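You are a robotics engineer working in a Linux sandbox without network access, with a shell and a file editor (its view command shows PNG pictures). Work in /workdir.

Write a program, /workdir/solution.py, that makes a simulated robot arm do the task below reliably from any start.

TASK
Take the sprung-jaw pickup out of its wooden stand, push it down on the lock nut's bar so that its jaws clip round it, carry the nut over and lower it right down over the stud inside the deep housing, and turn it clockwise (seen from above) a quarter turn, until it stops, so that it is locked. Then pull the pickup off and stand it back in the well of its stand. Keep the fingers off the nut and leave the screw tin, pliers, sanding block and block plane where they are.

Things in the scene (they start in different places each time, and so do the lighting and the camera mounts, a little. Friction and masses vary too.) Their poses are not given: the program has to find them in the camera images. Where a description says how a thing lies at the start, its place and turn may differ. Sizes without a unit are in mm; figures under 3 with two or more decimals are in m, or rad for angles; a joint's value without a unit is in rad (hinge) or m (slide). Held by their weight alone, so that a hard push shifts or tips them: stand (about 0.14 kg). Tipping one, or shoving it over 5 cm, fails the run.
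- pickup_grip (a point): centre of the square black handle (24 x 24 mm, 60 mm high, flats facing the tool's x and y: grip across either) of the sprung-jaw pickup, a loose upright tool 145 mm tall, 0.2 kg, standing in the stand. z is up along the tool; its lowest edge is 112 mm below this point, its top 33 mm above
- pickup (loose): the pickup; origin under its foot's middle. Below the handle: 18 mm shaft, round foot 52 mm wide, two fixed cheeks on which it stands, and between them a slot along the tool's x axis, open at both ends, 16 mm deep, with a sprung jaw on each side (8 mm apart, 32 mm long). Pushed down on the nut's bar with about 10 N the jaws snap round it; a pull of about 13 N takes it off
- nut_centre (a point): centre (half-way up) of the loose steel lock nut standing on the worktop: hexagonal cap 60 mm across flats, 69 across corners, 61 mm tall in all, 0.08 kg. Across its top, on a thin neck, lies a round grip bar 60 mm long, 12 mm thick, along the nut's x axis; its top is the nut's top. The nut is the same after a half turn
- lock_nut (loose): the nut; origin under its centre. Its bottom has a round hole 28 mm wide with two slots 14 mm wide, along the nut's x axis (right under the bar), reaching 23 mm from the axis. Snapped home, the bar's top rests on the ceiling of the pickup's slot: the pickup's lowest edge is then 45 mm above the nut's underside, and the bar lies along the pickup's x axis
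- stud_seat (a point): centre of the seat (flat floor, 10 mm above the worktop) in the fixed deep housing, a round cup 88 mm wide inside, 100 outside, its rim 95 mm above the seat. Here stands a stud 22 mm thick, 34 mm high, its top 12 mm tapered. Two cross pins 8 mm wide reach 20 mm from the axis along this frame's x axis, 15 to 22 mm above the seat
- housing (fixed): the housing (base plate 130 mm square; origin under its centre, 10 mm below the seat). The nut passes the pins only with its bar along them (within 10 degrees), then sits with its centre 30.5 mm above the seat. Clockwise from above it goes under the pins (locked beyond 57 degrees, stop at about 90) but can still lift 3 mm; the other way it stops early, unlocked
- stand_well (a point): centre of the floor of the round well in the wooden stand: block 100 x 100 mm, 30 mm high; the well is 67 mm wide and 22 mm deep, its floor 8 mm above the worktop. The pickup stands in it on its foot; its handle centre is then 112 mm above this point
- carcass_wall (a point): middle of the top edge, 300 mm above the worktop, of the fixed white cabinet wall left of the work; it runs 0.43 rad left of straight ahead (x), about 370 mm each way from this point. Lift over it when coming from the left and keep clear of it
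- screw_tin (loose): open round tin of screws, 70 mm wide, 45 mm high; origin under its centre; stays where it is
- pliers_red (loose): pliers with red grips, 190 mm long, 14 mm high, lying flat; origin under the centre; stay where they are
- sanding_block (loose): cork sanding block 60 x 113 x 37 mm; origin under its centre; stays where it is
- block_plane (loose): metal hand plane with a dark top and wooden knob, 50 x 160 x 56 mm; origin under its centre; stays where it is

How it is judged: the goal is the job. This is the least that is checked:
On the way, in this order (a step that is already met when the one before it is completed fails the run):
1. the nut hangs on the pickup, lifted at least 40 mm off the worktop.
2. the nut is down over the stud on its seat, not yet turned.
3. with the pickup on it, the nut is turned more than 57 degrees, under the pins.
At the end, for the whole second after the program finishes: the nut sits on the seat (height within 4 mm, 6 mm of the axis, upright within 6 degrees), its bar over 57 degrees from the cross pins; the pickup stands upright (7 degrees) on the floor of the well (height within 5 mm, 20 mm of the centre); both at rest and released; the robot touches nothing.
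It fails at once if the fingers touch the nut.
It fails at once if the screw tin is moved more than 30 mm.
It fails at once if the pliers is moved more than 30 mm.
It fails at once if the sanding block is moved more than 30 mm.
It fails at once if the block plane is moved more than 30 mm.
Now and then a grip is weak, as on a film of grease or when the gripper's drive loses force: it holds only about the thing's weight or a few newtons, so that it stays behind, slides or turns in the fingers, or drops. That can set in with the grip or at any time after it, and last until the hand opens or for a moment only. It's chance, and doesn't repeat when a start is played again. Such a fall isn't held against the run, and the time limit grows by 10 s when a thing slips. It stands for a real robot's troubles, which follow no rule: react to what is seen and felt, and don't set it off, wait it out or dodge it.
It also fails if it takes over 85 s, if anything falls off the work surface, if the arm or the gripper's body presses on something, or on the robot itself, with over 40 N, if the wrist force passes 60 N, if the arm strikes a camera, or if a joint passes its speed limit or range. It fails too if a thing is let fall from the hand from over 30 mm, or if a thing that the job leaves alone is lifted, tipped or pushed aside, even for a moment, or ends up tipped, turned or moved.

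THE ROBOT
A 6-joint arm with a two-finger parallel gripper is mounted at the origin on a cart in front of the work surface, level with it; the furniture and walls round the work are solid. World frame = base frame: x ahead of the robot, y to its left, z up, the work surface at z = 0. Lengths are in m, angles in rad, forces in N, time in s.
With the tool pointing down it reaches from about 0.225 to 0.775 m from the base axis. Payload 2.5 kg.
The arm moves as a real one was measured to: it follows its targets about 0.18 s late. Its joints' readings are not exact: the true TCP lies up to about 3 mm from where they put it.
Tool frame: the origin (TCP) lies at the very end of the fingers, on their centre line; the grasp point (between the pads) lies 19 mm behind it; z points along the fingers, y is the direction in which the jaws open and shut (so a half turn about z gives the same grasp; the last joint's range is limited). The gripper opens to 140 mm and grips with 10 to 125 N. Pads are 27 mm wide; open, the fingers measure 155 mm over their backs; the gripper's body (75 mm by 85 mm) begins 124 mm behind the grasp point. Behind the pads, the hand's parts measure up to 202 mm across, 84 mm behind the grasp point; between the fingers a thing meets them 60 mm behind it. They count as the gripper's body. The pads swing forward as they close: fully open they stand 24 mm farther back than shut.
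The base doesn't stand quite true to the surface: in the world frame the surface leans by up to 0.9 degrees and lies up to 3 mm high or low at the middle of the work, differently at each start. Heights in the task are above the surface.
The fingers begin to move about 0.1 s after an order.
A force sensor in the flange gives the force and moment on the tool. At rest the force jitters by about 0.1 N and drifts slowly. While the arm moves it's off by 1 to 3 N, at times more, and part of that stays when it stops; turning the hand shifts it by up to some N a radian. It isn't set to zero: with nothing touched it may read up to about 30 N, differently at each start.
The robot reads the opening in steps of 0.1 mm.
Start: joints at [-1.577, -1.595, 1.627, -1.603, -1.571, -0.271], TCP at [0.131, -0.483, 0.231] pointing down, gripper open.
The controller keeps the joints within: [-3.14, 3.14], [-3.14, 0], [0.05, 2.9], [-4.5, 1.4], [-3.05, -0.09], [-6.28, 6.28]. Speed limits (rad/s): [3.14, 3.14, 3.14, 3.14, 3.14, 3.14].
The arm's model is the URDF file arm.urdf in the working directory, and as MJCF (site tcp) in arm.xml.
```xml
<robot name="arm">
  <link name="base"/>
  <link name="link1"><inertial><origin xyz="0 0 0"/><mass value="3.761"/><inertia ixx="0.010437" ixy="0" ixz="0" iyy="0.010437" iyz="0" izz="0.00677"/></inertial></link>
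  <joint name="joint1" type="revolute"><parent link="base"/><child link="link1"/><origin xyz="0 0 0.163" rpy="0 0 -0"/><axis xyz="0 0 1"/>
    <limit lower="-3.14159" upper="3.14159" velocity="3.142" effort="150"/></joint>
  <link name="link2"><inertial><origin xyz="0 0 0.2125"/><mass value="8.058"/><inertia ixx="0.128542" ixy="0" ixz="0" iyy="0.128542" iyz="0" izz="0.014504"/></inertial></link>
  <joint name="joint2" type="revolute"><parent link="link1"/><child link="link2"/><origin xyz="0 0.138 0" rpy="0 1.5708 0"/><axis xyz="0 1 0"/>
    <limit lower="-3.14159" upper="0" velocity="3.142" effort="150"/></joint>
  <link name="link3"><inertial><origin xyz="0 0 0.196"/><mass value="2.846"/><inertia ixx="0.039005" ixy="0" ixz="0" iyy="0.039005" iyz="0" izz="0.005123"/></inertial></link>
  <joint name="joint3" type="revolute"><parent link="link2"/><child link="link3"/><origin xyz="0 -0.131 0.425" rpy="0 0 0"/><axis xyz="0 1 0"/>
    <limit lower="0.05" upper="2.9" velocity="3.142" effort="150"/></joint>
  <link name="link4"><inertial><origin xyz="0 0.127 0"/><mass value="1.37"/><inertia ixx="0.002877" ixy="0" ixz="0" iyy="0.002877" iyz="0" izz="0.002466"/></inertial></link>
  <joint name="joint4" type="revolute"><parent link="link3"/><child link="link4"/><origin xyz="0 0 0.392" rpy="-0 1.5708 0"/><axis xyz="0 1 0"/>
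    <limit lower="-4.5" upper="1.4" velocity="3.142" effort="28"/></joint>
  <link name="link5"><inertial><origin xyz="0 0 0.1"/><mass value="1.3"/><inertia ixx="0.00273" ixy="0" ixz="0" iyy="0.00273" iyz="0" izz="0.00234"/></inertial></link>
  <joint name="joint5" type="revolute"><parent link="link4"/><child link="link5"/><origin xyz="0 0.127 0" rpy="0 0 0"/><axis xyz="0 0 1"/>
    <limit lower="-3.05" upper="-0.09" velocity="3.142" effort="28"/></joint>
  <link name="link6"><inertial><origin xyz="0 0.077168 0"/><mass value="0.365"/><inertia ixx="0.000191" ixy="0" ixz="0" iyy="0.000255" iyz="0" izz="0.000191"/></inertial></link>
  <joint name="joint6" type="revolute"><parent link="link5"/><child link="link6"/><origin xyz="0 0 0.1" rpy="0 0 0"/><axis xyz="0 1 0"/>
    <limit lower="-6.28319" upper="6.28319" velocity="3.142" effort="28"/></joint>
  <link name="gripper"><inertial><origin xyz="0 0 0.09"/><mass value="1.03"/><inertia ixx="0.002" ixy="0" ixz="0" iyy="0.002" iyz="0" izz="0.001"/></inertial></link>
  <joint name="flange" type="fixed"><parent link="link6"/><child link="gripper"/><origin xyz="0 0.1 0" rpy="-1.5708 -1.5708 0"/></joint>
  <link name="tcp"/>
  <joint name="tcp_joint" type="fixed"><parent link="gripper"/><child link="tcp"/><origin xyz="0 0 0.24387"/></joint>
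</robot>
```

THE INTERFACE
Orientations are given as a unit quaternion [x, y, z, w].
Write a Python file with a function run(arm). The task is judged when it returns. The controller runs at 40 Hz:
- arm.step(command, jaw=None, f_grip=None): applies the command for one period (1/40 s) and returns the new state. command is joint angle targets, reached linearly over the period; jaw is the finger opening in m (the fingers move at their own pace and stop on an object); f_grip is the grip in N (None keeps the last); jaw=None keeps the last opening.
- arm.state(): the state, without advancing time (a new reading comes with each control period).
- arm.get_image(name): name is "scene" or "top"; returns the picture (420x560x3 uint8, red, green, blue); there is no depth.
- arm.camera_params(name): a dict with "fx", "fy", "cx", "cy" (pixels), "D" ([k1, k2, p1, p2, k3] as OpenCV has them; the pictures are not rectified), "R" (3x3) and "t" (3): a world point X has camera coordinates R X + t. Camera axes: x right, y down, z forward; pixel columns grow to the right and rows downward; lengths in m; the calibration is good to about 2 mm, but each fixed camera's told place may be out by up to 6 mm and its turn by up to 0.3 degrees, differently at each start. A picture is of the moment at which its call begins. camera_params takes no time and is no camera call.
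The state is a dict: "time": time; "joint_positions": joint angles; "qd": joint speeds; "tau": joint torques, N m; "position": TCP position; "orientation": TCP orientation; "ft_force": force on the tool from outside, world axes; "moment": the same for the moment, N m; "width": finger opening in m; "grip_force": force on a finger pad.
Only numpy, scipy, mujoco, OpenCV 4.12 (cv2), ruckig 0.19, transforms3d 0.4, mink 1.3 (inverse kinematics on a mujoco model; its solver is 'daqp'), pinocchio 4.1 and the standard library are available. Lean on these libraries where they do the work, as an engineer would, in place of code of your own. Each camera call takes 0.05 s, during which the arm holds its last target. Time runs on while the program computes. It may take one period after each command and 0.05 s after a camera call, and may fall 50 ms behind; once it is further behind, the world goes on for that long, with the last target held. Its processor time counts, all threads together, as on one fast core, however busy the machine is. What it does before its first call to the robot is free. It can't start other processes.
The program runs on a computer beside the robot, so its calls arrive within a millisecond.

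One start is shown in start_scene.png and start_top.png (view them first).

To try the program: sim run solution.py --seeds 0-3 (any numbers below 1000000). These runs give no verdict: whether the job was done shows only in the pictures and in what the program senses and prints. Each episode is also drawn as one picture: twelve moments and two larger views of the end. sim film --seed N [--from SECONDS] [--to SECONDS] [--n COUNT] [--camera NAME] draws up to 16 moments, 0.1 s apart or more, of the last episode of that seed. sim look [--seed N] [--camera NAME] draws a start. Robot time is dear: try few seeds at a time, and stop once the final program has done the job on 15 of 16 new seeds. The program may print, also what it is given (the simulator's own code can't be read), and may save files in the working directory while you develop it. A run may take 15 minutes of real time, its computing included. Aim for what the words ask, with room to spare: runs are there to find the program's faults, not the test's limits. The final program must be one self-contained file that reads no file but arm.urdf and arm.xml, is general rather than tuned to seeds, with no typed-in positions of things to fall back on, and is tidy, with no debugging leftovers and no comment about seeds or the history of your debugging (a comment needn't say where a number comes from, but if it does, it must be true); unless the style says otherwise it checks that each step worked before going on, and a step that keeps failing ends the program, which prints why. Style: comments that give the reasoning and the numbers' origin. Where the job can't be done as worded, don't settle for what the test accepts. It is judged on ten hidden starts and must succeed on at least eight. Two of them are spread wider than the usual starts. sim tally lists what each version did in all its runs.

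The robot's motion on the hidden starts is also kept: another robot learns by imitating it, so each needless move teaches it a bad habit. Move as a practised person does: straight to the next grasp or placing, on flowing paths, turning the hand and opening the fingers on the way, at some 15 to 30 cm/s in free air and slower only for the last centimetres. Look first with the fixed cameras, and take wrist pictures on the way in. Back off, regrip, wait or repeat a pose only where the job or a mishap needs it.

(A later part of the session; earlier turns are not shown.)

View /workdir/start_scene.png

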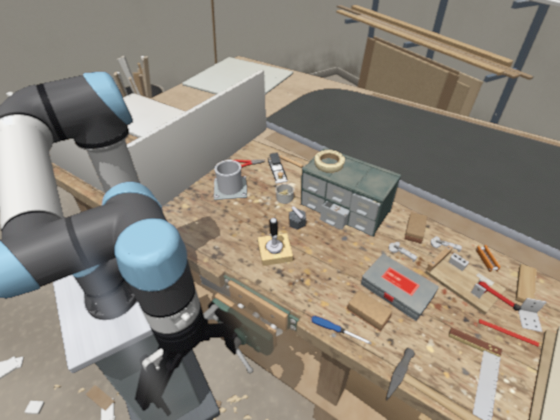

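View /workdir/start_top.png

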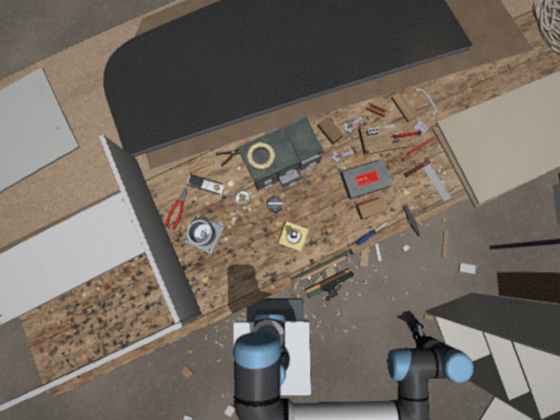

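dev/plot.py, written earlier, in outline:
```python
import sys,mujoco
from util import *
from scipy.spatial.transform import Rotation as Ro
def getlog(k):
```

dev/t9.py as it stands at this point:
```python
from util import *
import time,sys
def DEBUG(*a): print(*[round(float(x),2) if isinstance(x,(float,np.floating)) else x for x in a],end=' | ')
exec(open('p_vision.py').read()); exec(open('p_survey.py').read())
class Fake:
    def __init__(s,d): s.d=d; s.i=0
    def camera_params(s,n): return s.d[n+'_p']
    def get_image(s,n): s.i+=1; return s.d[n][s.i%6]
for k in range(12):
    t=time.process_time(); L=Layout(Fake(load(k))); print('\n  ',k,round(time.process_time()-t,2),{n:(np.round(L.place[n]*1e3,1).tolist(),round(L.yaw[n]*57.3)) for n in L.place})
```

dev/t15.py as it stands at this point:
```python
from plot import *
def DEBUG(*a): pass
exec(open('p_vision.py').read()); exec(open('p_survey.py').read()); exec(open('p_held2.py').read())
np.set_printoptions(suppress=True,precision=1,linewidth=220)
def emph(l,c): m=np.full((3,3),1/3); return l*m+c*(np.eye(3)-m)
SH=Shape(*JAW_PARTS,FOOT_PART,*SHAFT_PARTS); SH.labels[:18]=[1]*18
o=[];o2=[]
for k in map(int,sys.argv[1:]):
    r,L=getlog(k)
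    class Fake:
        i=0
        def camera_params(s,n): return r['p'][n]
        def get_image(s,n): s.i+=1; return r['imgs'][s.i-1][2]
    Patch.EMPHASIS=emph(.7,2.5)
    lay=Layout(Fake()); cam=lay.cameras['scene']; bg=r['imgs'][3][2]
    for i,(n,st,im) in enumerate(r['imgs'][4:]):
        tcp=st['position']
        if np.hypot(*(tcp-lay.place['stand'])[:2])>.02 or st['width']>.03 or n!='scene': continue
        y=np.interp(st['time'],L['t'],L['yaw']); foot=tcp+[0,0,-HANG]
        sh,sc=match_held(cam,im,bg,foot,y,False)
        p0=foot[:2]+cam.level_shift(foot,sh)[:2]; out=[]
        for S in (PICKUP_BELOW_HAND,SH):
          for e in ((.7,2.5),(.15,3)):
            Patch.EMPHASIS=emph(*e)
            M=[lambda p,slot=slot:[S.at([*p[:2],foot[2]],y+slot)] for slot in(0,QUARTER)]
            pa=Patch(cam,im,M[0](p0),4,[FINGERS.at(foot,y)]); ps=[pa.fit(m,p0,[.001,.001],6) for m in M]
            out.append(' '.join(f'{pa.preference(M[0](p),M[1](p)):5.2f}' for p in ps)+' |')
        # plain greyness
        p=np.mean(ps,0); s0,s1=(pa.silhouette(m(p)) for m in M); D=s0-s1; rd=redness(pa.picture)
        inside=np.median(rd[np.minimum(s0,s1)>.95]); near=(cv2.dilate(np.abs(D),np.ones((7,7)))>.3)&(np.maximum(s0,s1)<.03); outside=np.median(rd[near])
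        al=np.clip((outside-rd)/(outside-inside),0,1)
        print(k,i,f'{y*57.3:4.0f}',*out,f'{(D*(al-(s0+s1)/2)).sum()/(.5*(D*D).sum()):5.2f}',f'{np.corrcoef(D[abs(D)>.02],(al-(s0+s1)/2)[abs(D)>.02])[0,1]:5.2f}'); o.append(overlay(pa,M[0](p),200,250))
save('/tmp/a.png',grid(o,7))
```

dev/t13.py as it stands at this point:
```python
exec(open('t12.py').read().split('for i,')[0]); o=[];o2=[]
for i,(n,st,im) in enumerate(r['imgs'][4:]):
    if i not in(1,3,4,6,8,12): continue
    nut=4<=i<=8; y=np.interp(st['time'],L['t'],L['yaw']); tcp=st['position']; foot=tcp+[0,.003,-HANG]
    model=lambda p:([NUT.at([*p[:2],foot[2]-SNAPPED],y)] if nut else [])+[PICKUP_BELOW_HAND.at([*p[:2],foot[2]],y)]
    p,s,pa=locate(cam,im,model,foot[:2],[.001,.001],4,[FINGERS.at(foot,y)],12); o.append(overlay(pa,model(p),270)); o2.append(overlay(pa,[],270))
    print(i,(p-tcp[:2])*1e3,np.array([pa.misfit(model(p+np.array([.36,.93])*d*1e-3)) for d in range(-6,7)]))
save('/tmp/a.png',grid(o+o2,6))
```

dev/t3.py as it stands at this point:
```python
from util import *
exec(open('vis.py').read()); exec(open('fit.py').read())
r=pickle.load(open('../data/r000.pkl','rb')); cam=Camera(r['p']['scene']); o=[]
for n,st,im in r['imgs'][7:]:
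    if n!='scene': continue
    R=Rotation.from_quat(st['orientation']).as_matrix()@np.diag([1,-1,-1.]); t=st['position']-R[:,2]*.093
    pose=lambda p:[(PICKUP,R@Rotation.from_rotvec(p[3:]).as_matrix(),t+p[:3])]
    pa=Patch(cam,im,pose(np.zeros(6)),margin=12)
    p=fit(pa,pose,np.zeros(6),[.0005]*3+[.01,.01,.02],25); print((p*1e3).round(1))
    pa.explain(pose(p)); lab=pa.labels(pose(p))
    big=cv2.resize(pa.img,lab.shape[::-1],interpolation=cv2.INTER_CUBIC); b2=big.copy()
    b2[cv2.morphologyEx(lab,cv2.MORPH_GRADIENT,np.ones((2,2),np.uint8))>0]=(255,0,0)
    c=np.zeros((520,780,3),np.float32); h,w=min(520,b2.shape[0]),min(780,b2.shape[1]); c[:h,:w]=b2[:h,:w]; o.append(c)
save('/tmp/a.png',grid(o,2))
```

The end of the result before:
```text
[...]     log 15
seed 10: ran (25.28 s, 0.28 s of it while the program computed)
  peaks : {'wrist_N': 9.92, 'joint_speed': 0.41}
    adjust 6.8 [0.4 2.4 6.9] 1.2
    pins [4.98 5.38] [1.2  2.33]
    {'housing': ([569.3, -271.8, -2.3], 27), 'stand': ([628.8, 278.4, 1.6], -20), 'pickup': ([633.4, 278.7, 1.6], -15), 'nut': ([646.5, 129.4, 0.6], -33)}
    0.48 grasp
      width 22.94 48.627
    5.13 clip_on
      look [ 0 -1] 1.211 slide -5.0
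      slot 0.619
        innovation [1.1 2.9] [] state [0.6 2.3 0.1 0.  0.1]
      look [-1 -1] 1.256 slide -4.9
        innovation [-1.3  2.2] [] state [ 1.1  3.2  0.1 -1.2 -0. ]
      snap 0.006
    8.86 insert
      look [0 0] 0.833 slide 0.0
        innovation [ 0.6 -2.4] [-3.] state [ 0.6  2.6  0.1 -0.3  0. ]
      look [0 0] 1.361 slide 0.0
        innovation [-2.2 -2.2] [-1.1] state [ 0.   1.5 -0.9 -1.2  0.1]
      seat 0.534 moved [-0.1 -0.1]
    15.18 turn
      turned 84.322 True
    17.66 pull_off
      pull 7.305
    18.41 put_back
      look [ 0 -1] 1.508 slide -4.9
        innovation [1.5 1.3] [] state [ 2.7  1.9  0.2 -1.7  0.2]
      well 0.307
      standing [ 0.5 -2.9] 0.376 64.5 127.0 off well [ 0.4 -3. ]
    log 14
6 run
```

```bash
cd /workdir/dev; export OPENBLAS_NUM_THREADS=1; cat > t17.py <<'E'
from plot import *
def DEBUG(*a): pass
exec(open('p_vision.py').read()); exec(open('p_survey.py').read()); exec(open('p_held2.py').read())
np.set_printoptions(suppress=True,precision=1,linewidth=220)
o=[];o2=[]
for k,idx in ((10,0),(10,1),(11,1),(12,0),(12,1),(13,4),(15,3),(14,1)):
    r,L=getlog(k); cam=Camera(r['p']['scene']); bg=r['imgs'][3][2]
    n,st,im=r['imgs'][4+idx]; tcp=st['position']
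    y=np.interp(st['time'],L['t'],L['yaw']); foot=tcp+[0,0,-HANG]
    sh,sc=match_held(cam,im,bg,foot,y,False); p0=foot[:2]+cam.level_shift(foot,sh)[:2]
    M=lambda p:[PICKUP_BELOW_HAND.at([*p[:2],foot[2]],y)]
    pa=Patch(cam,im,M(p0),7,[FINGERS.at(foot,y)]); p=pa.fit(M,p0,[.001,.001],6); v=(foot-cam.centre)[:2]; v/=np.linalg.norm(v)
    print(k,idx,(p0-tcp[:2])*1e3,(p-tcp[:2])*1e3,np.array([pa.misfit(M(p+v*d*1e-3)) for d in range(-10,7,2)]),[round((pa.fit(M,p+v*d*1e-3,[.001,.001],8)-p)@v*1e3,1) for d in (-9,-6,-3,3,6)])
    o.append(overlay(pa,M(p),300,380));o2.append(overlay(pa,[],300,380))
save('/tmp/a.png',grid(o[:4]+o2[:4]+o[4:]+o2[4:],4))
r=pickle.load(open('../data/r000.pkl','rb')); cam=Camera(r['p']['scene']); o=[]
for n,st,im in r['imgs'][8:12]:
    R=Rotation.from_quat(st['orientation']).as_matrix()@np.diag([1,-1,-1.]); t=st['position']-R[:,2]*.093
    pose=lambda p:[(PICKUP_BELOW_HAND,R,t+p[:2]@cam.rotation[:2])]
    pa=Patch(cam,im,pose(np.zeros(2)),margin=14); sh,_=pa.match(pose(np.zeros(2)),11); p=sh*np.linalg.norm(t-cam.centre)/365
    p=pa.fit(pose,p,[.0003]*2,15); o.append(overlay(pa,pose(p),800,700))
save('/tmp/b.png',grid(o,2))
E
python3 t17.py
```

View /tmp/a.png

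View /tmp/b.png

```text
10 0 [0. 0.] [-0.9 -2.7] [398.6 384.5 362.  341.2 319.1 305.3 313.5 329.3 334.9] [np.float64(-2.9), np.float64(-1.6), np.float64(-1.1), np.float64(-0.1), np.float64(1.9)]
10 1 [2.2 4.2] [3.2 5.6] [163.2 175.5 187.9 186.7 177.1 173.6 168.3 181.3 187.1] [np.float64(-12.5), np.float64(-5.3), np.float64(-0.1), np.float64(0.2), np.float64(0.9)]
11 1 [ 7.3 13.2] [ 3.7 12.1] [201.4 193.7 194.9 199.  196.1 195.9 205.5 204.3 217.7] [np.float64(-6.9), np.float64(-5.8), np.float64(-4.7), np.float64(0.4), np.float64(-0.0)]
12 0 [0. 0.] [-1.8 -2.3] [286.4 279.4 264.8 253.5 236.3 225.4 220.5 231.9 237.2] [np.float64(-5.2), np.float64(0.5), np.float64(0.1), np.float64(0.0), np.float64(0.8)]
12 1 [-0.3  6. ] [-0.7  4.7] [143.3 128.5 116.8 119.7 129.9 136.  144.7 142.1 139.9] [np.float64(-4.7), np.float64(-4.7), np.float64(-4.3), np.float64(4.3), np.float64(5.1)]
13 4 [9. 9.] [9.3 6.4] [409.6 401.9 391.8 385.  386.9 387.  399.1 406.6 415.3] [np.float64(-4.2), np.float64(-5.9), np.float64(-2.8), np.float64(-1.5), np.float64(0.1)]
15 3 [-0.7 12.2] [-1.3  9.1] [219.9 201.2 190.9 174.9 176.4 180.  186.  200.2 200.6] [np.float64(-4.1), np.float64(-4.1), np.float64(-3.7), np.float64(-1.8), np.float64(-0.3)]
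14 1 [ 5.8 17.1] [ 4.2 11. ] [223.2 217.3 211.7 206.1 211.  210.2 212.6 219.7 223.4] [np.float64(-3.1), np.float64(-2.4), np.float64(-2.2), np.float64(-1.2), np.float64(-0.7)]
```

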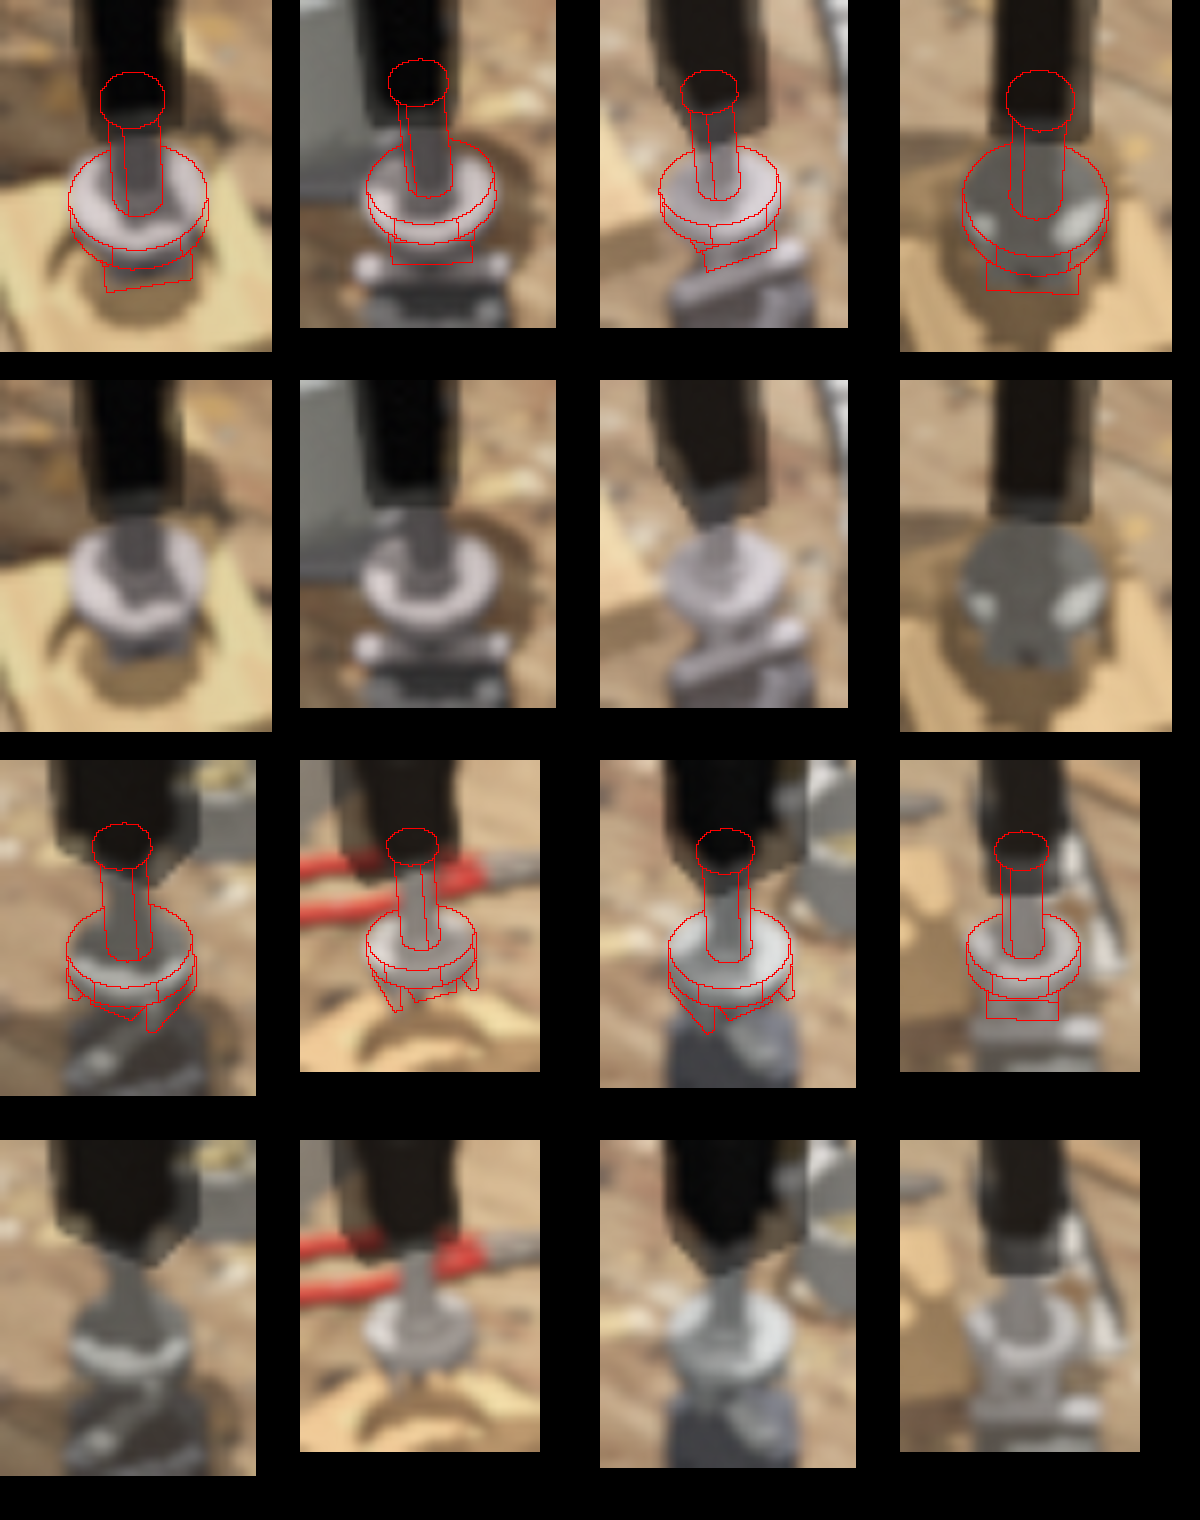

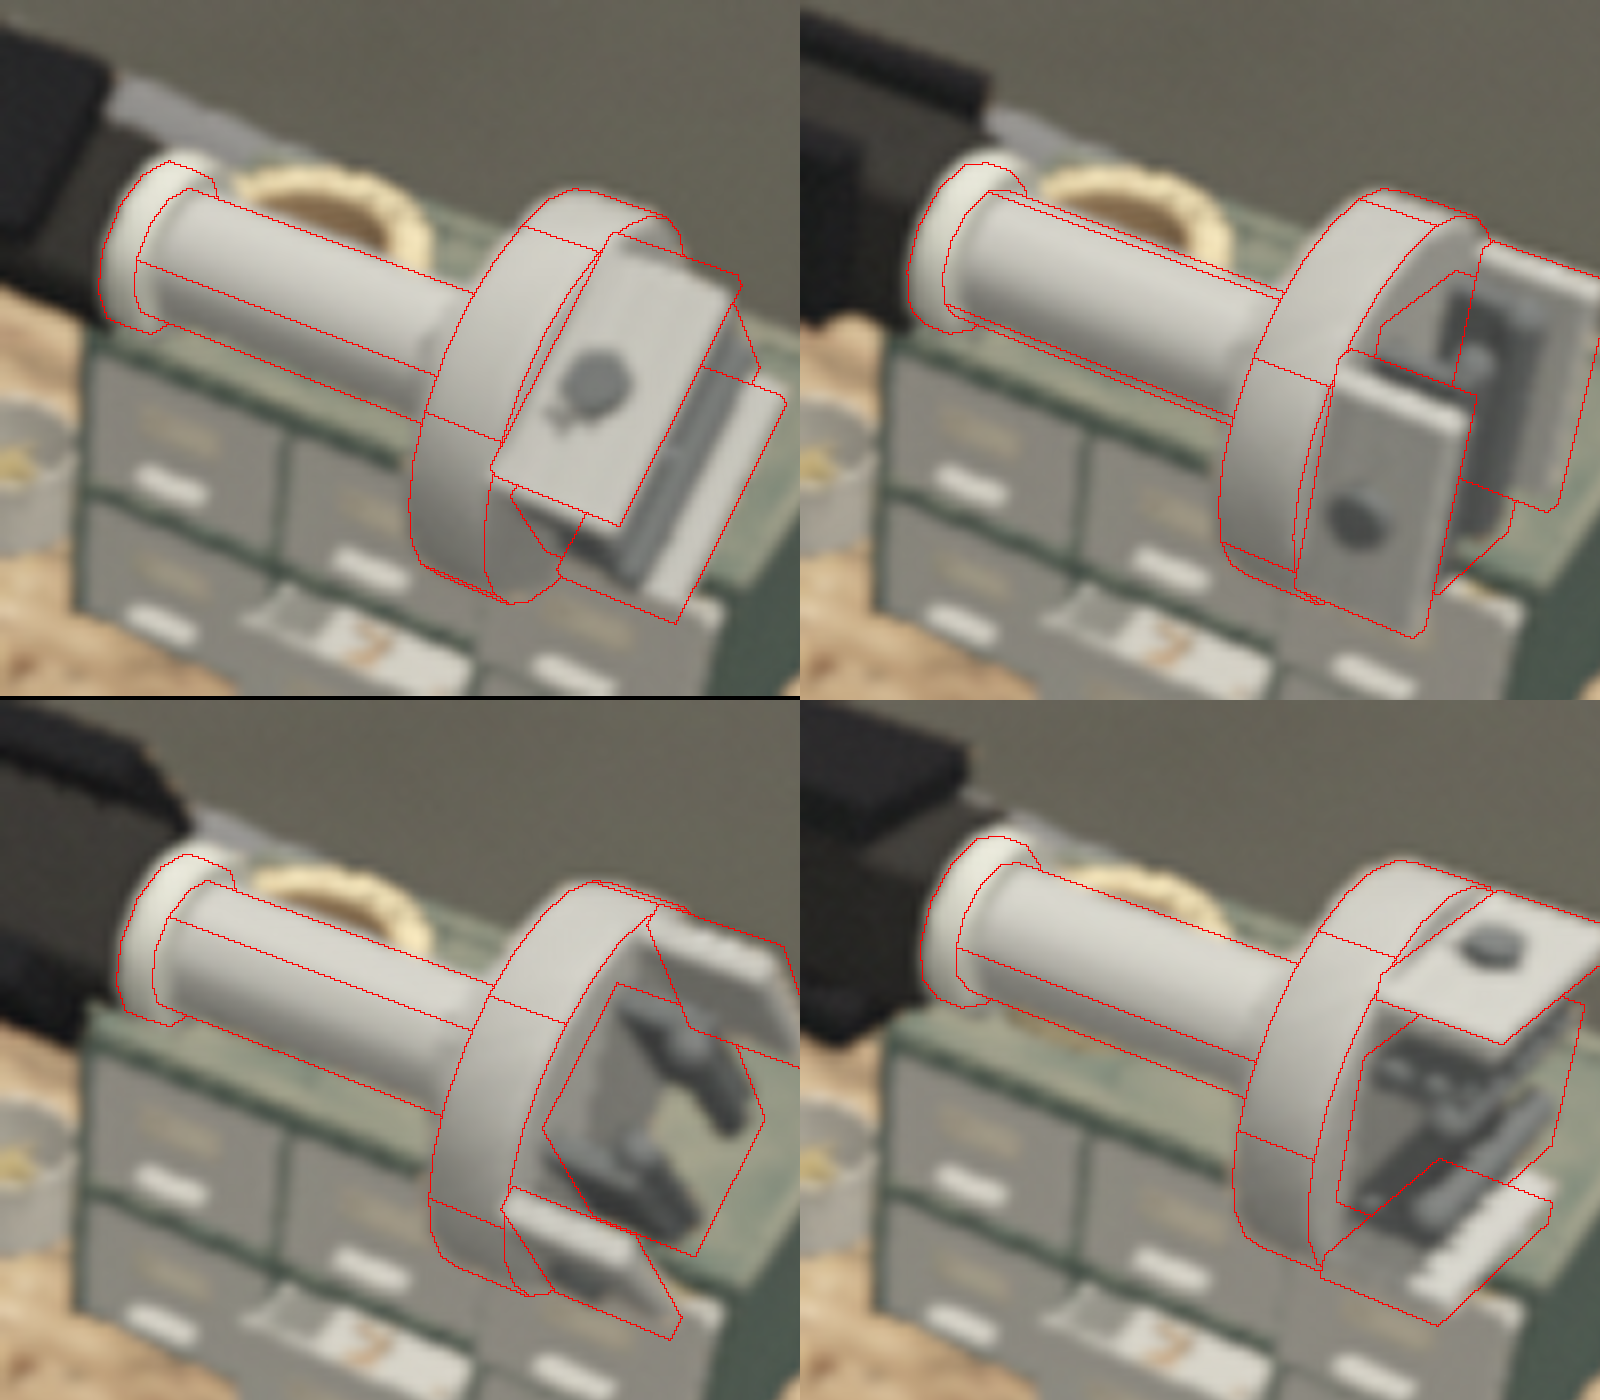

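```bash
cd /workdir/dev; export OPENBLAS_NUM_THREADS=1; cat > t18.py <<'E'
from plot import *
from multiprocessing import Pool
def DEBUG(*a): pass
exec(open('p_vision.py').read()); exec(open('p_survey.py').read()); exec(open('p_held2.py').read())
np.set_printoptions(suppress=True,precision=1,linewidth=220)
def emph(l,c): m=np.full((3,3),1/3); return l*m+c*(np.eye(3)-m)
RUNS=[]
for k in (2,3,5,6,9,10,11,12,13,14,15):
    r,L=getlog(k)
    class Fake:
        i=0
        def camera_params(s,n): return r['p'][n]
        def get_image(s,n): s.i+=1; return r['imgs'][s.i-1][2]
    lay=Layout(Fake()); I=[(st,im) for n,st,im in r['imgs'][4:] if n=='scene']
    if k==15: I=I[2:]
    if k in(2,3): I=I[:4]+I[5:]
    T=[s['time'] for s,_ in I]; zmin=lambda a,b:L['p'][(L['t']>T[a])&(L['t']<T[b]),2].min()
    dn=zmin(1,2)+.0004-HANG-SNAPPED-lay.place['nut'][2]; dh=zmin(3,4)+.0003-HANG-SNAPPED-SEAT-lay.place['housing'][2]
    RUNS.append((k,lay,r['imgs'][3][2],[(st,im,np.interp(st['time'],L['t'],L['yaw']),dz) for (st,im),dz in zip(I,(0,dn,dn,dh,0))]))
J2=(prism(box(0.03,0.003,0.0188),0,0.016,0),prism(box(0.03,0.003,-0.0188),0,0.016,0),prism(box(0.03,0.004,0.007),0.002,0.016,0),prism(box(0.03,0.004,-0.007),0.002,0.016,0))
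def uni(*p):
    S=Shape(*p); S.labels=[1]*len(S.labels); return S
SH=dict(cur=PICKUP_BELOW_HAND,uni=uni(*JAW_PARTS,FOOT_PART,*SHAFT_PARTS),uni2=uni(*J2,FOOT_PART,*SHAFT_PARTS),uni3=uni(*J2,FOOT_PART,prism(disc(.046),.026,.028),*SHAFT_PARTS),cur2=Shape(*J2,FOOT_PART,*SHAFT_PARTS))
def ev(v):
    name,e,withnut,rounds,start=v; Patch.EMPHASIS=emph(*e); S=SH[name]; RES=[]
    for k,lay,bg,looks in RUNS:
        cam=lay.cameras['scene']; A=[];b=[];V=[]
        for i,(st,im,y,dz) in enumerate(looks):
            tcp=st['position']; foot=tcp+[0,0,-HANG-dz]; nut=i in(2,3)
            sh,sc=match_held(cam,im,bg,foot,y,nut); p0=foot[:2]+cam.level_shift(foot,sh+[0,start])[:2]
            pre=[NUT.at(lay.place['nut'],lay.yaw['nut'])] if i==1 and withnut else []
            if nut: M=lambda p:[NUT.at([*p[:2],foot[2]-SNAPPED],y),S.at([*p[:2],foot[2]]+p[2]*rot_z(y)[:,0],y)]; p0=np.r_[p0,0]
            else: M=lambda p:pre+[S.at([*p[:2],foot[2]],y)]
            pa=Patch(cam,im,M(p0)[len(pre):],4,[FINGERS.at(foot,y)]); p=pa.fit(M,p0,[.001]*len(p0),rounds)
            q=p[:2]+(p[2]*rot_z(y)[:2,0] if nut else 0)
            A.append(np.c_[np.eye(2),rot_z(y)[:2,0]]); b.append((q-tcp[:2])*1e3); u=(foot-cam.centre)[:2]; V.append(u/np.linalg.norm(u))
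        A=np.vstack(A+[[0,0,.2]]); b=np.r_[np.hstack(b),0]; res=(b-A@np.linalg.lstsq(A,b,rcond=None)[0])[:-1].reshape(-1,2)
        RES.append([[a@u,a@[u[1],-u[0]]] for a,u in zip(res,V)])
    RES=np.array(RES)
    return f'{str(v):40s} rms {np.sqrt((RES**2).mean((0,1)))} max {abs(RES).max():.1f} bias/look {RES[...,0].mean(0)} sd {RES[...,0].std(0)}'
if __name__=='__main__':
    for s in Pool(4).imap(ev,eval(sys.argv[1])): print(s,flush=True)
E
python3 t18.py "[(n,e,w,r,s) for n in ('cur','uni','uni2','uni3') for e in ((.7,2.5),(.3,3)) for w,r,s in ((0,6,0),(0,12,.7),(1,12,.7))]"
```

```text
('cur', (0.7, 2.5), 0, 6, 0)             rms [1.6 0.9] max 7.9 bias/look [-0.3  1.5 -0.9 -0.5  0.1] sd [1.2 2.3 1.3 1.  0.6]
('cur', (0.7, 2.5), 0, 12, 0.7)          rms [1.7 1. ] max 7.6 bias/look [-0.4  0.5 -0.1 -0.2  0. ] sd [1.6 2.5 1.  1.4 1.4]
('cur', (0.7, 2.5), 1, 12, 0.7)          rms [1.2 1. ] max 3.4 bias/look [-0.2 -0.4  0.2  0.1  0.2] sd [1.4 1.  0.9 0.9 1.4]
('cur', (0.3, 3), 0, 6, 0)               rms [1.5 1. ] max 8.0 bias/look [-0.2  1.3 -0.4 -1.   0.2] sd [1.1 2.4 0.9 0.8 0.7]
('cur', (0.3, 3), 0, 12, 0.7)            rms [1.1 1.1] max 3.2 bias/look [-0.2 -0.   0.4 -0.4  0.1] sd [1.1 0.8 1.1 0.9 1.2]
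('cur', (0.3, 3), 1, 12, 0.7)            rms [1.1 1.1] max 3.2 bias/look [-0.2 -0.2  0.4 -0.4  0.2] sd [1.1 0.8 1.1 0.9 1.3]
('uni', (0.7, 2.5), 0, 6, 0)             rms [1.3 0.9] max 6.2 bias/look [-0.4  0.9 -0.1 -0.9  0.4] sd [1.2 1.9 0.6 1.2 0.8]
('uni', (0.7, 2.5), 0, 12, 0.7)          rms [1.6 1. ] max 6.8 bias/look [-0.1  0.9 -0.  -1.1  0.3] sd [1.1 2.  1.2 1.6 0.9]
('uni', (0.7, 2.5), 1, 12, 0.7)          rms [1.3 1. ] max 4.0 bias/look [ 0.1  0.1  0.3 -0.9  0.4] sd [0.9 1.2 1.3 1.4 0.9]
('uni', (0.3, 3), 0, 6, 0)               rms [1.6 1. ] max 8.3 bias/look [-0.1  1.3 -0.3 -1.3  0.4] sd [1.2 2.3 0.8 1.  0.9]
('uni', (0.3, 3), 0, 12, 0.7)            rms [1.7 1.2] max 8.4 bias/look [-0.2  1.1 -0.  -1.4  0.4] sd [1.2 2.5 1.2 1.2 0.9]
('uni', (0.3, 3), 1, 12, 0.7)            rms [1.2 1.1] max 4.1 bias/look [ 0.1  0.4  0.2 -1.2  0.5] sd [0.8 1.1 1.3 0.9 0.8]
('uni2', (0.7, 2.5), 0, 6, 0)            rms [1.6 0.9] max 7.8 bias/look [-0.8  1.2 -0.1 -0.6  0.2] sd [1.3 2.4 0.8 1.3 0.7]
('uni2', (0.7, 2.5), 0, 12, 0.7)         rms [1.7 0.9] max 8.4 bias/look [-0.5  1.1  0.2 -1.   0.2] sd [1.2 2.4 1.1 1.7 0.9]
('uni2', (0.7, 2.5), 1, 12, 0.7)         rms [1.3 0.9] max 4.4 bias/look [-0.3  0.3  0.5 -0.8  0.3] sd [1.  1.5 1.2 1.4 0.8]
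('uni2', (0.3, 3), 0, 6, 0)              rms [1.6 1.1] max 8.9 bias/look [-0.6  1.1  0.  -0.9  0.2] sd [1.3 2.6 0.8 0.9 1. ]
('uni2', (0.3, 3), 0, 12, 0.7)           rms [1.8 1.2] max 9.2 bias/look [-0.5  1.3  0.1 -1.3  0.3] sd [1.2 2.6 1.2 1.2 1. ]
('uni2', (0.3, 3), 1, 12, 0.7)           rms [1.1 1.2] max 4.5 bias/look [-0.2  0.3  0.4 -1.   0.5] sd [0.7 0.9 1.2 1.  0.9]
('uni3', (0.7, 2.5), 0, 6, 0)            rms [1.6 0.9] max 7.9 bias/look [-0.8  1.2 -0.1 -0.6  0.2] sd [1.2 2.4 0.8 1.4 0.7]
('uni3', (0.7, 2.5), 0, 12, 0.7)         rms [1.8 0.9] max 8.5 bias/look [-0.5  1.2  0.2 -1.1  0.2] sd [1.1 2.5 1.1 1.8 0.9]
('uni3', (0.7, 2.5), 1, 12, 0.7)         rms [1.3 0.9] max 4.5 bias/look [-0.3  0.4  0.5 -0.9  0.3] sd [1.  1.5 1.2 1.5 0.8]
('uni3', (0.3, 3), 0, 6, 0)              rms [1.6 1.1] max 8.9 bias/look [-0.6  1.1  0.  -0.9  0.2] sd [1.3 2.6 0.8 0.9 1. ]
('uni3', (0.3, 3), 0, 12, 0.7)           rms [1.7 1.2] max 9.1 bias/look [-0.5  1.3  0.1 -1.3  0.3] sd [1.2 2.6 1.1 1.1 1. ]
('uni3', (0.3, 3), 1, 12, 0.7)           rms [1.1 1.2] max 4.5 bias/look [-0.2  0.3  0.4 -1.   0.4] sd [0.7 0.9 1.2 0.9 0.8]
```

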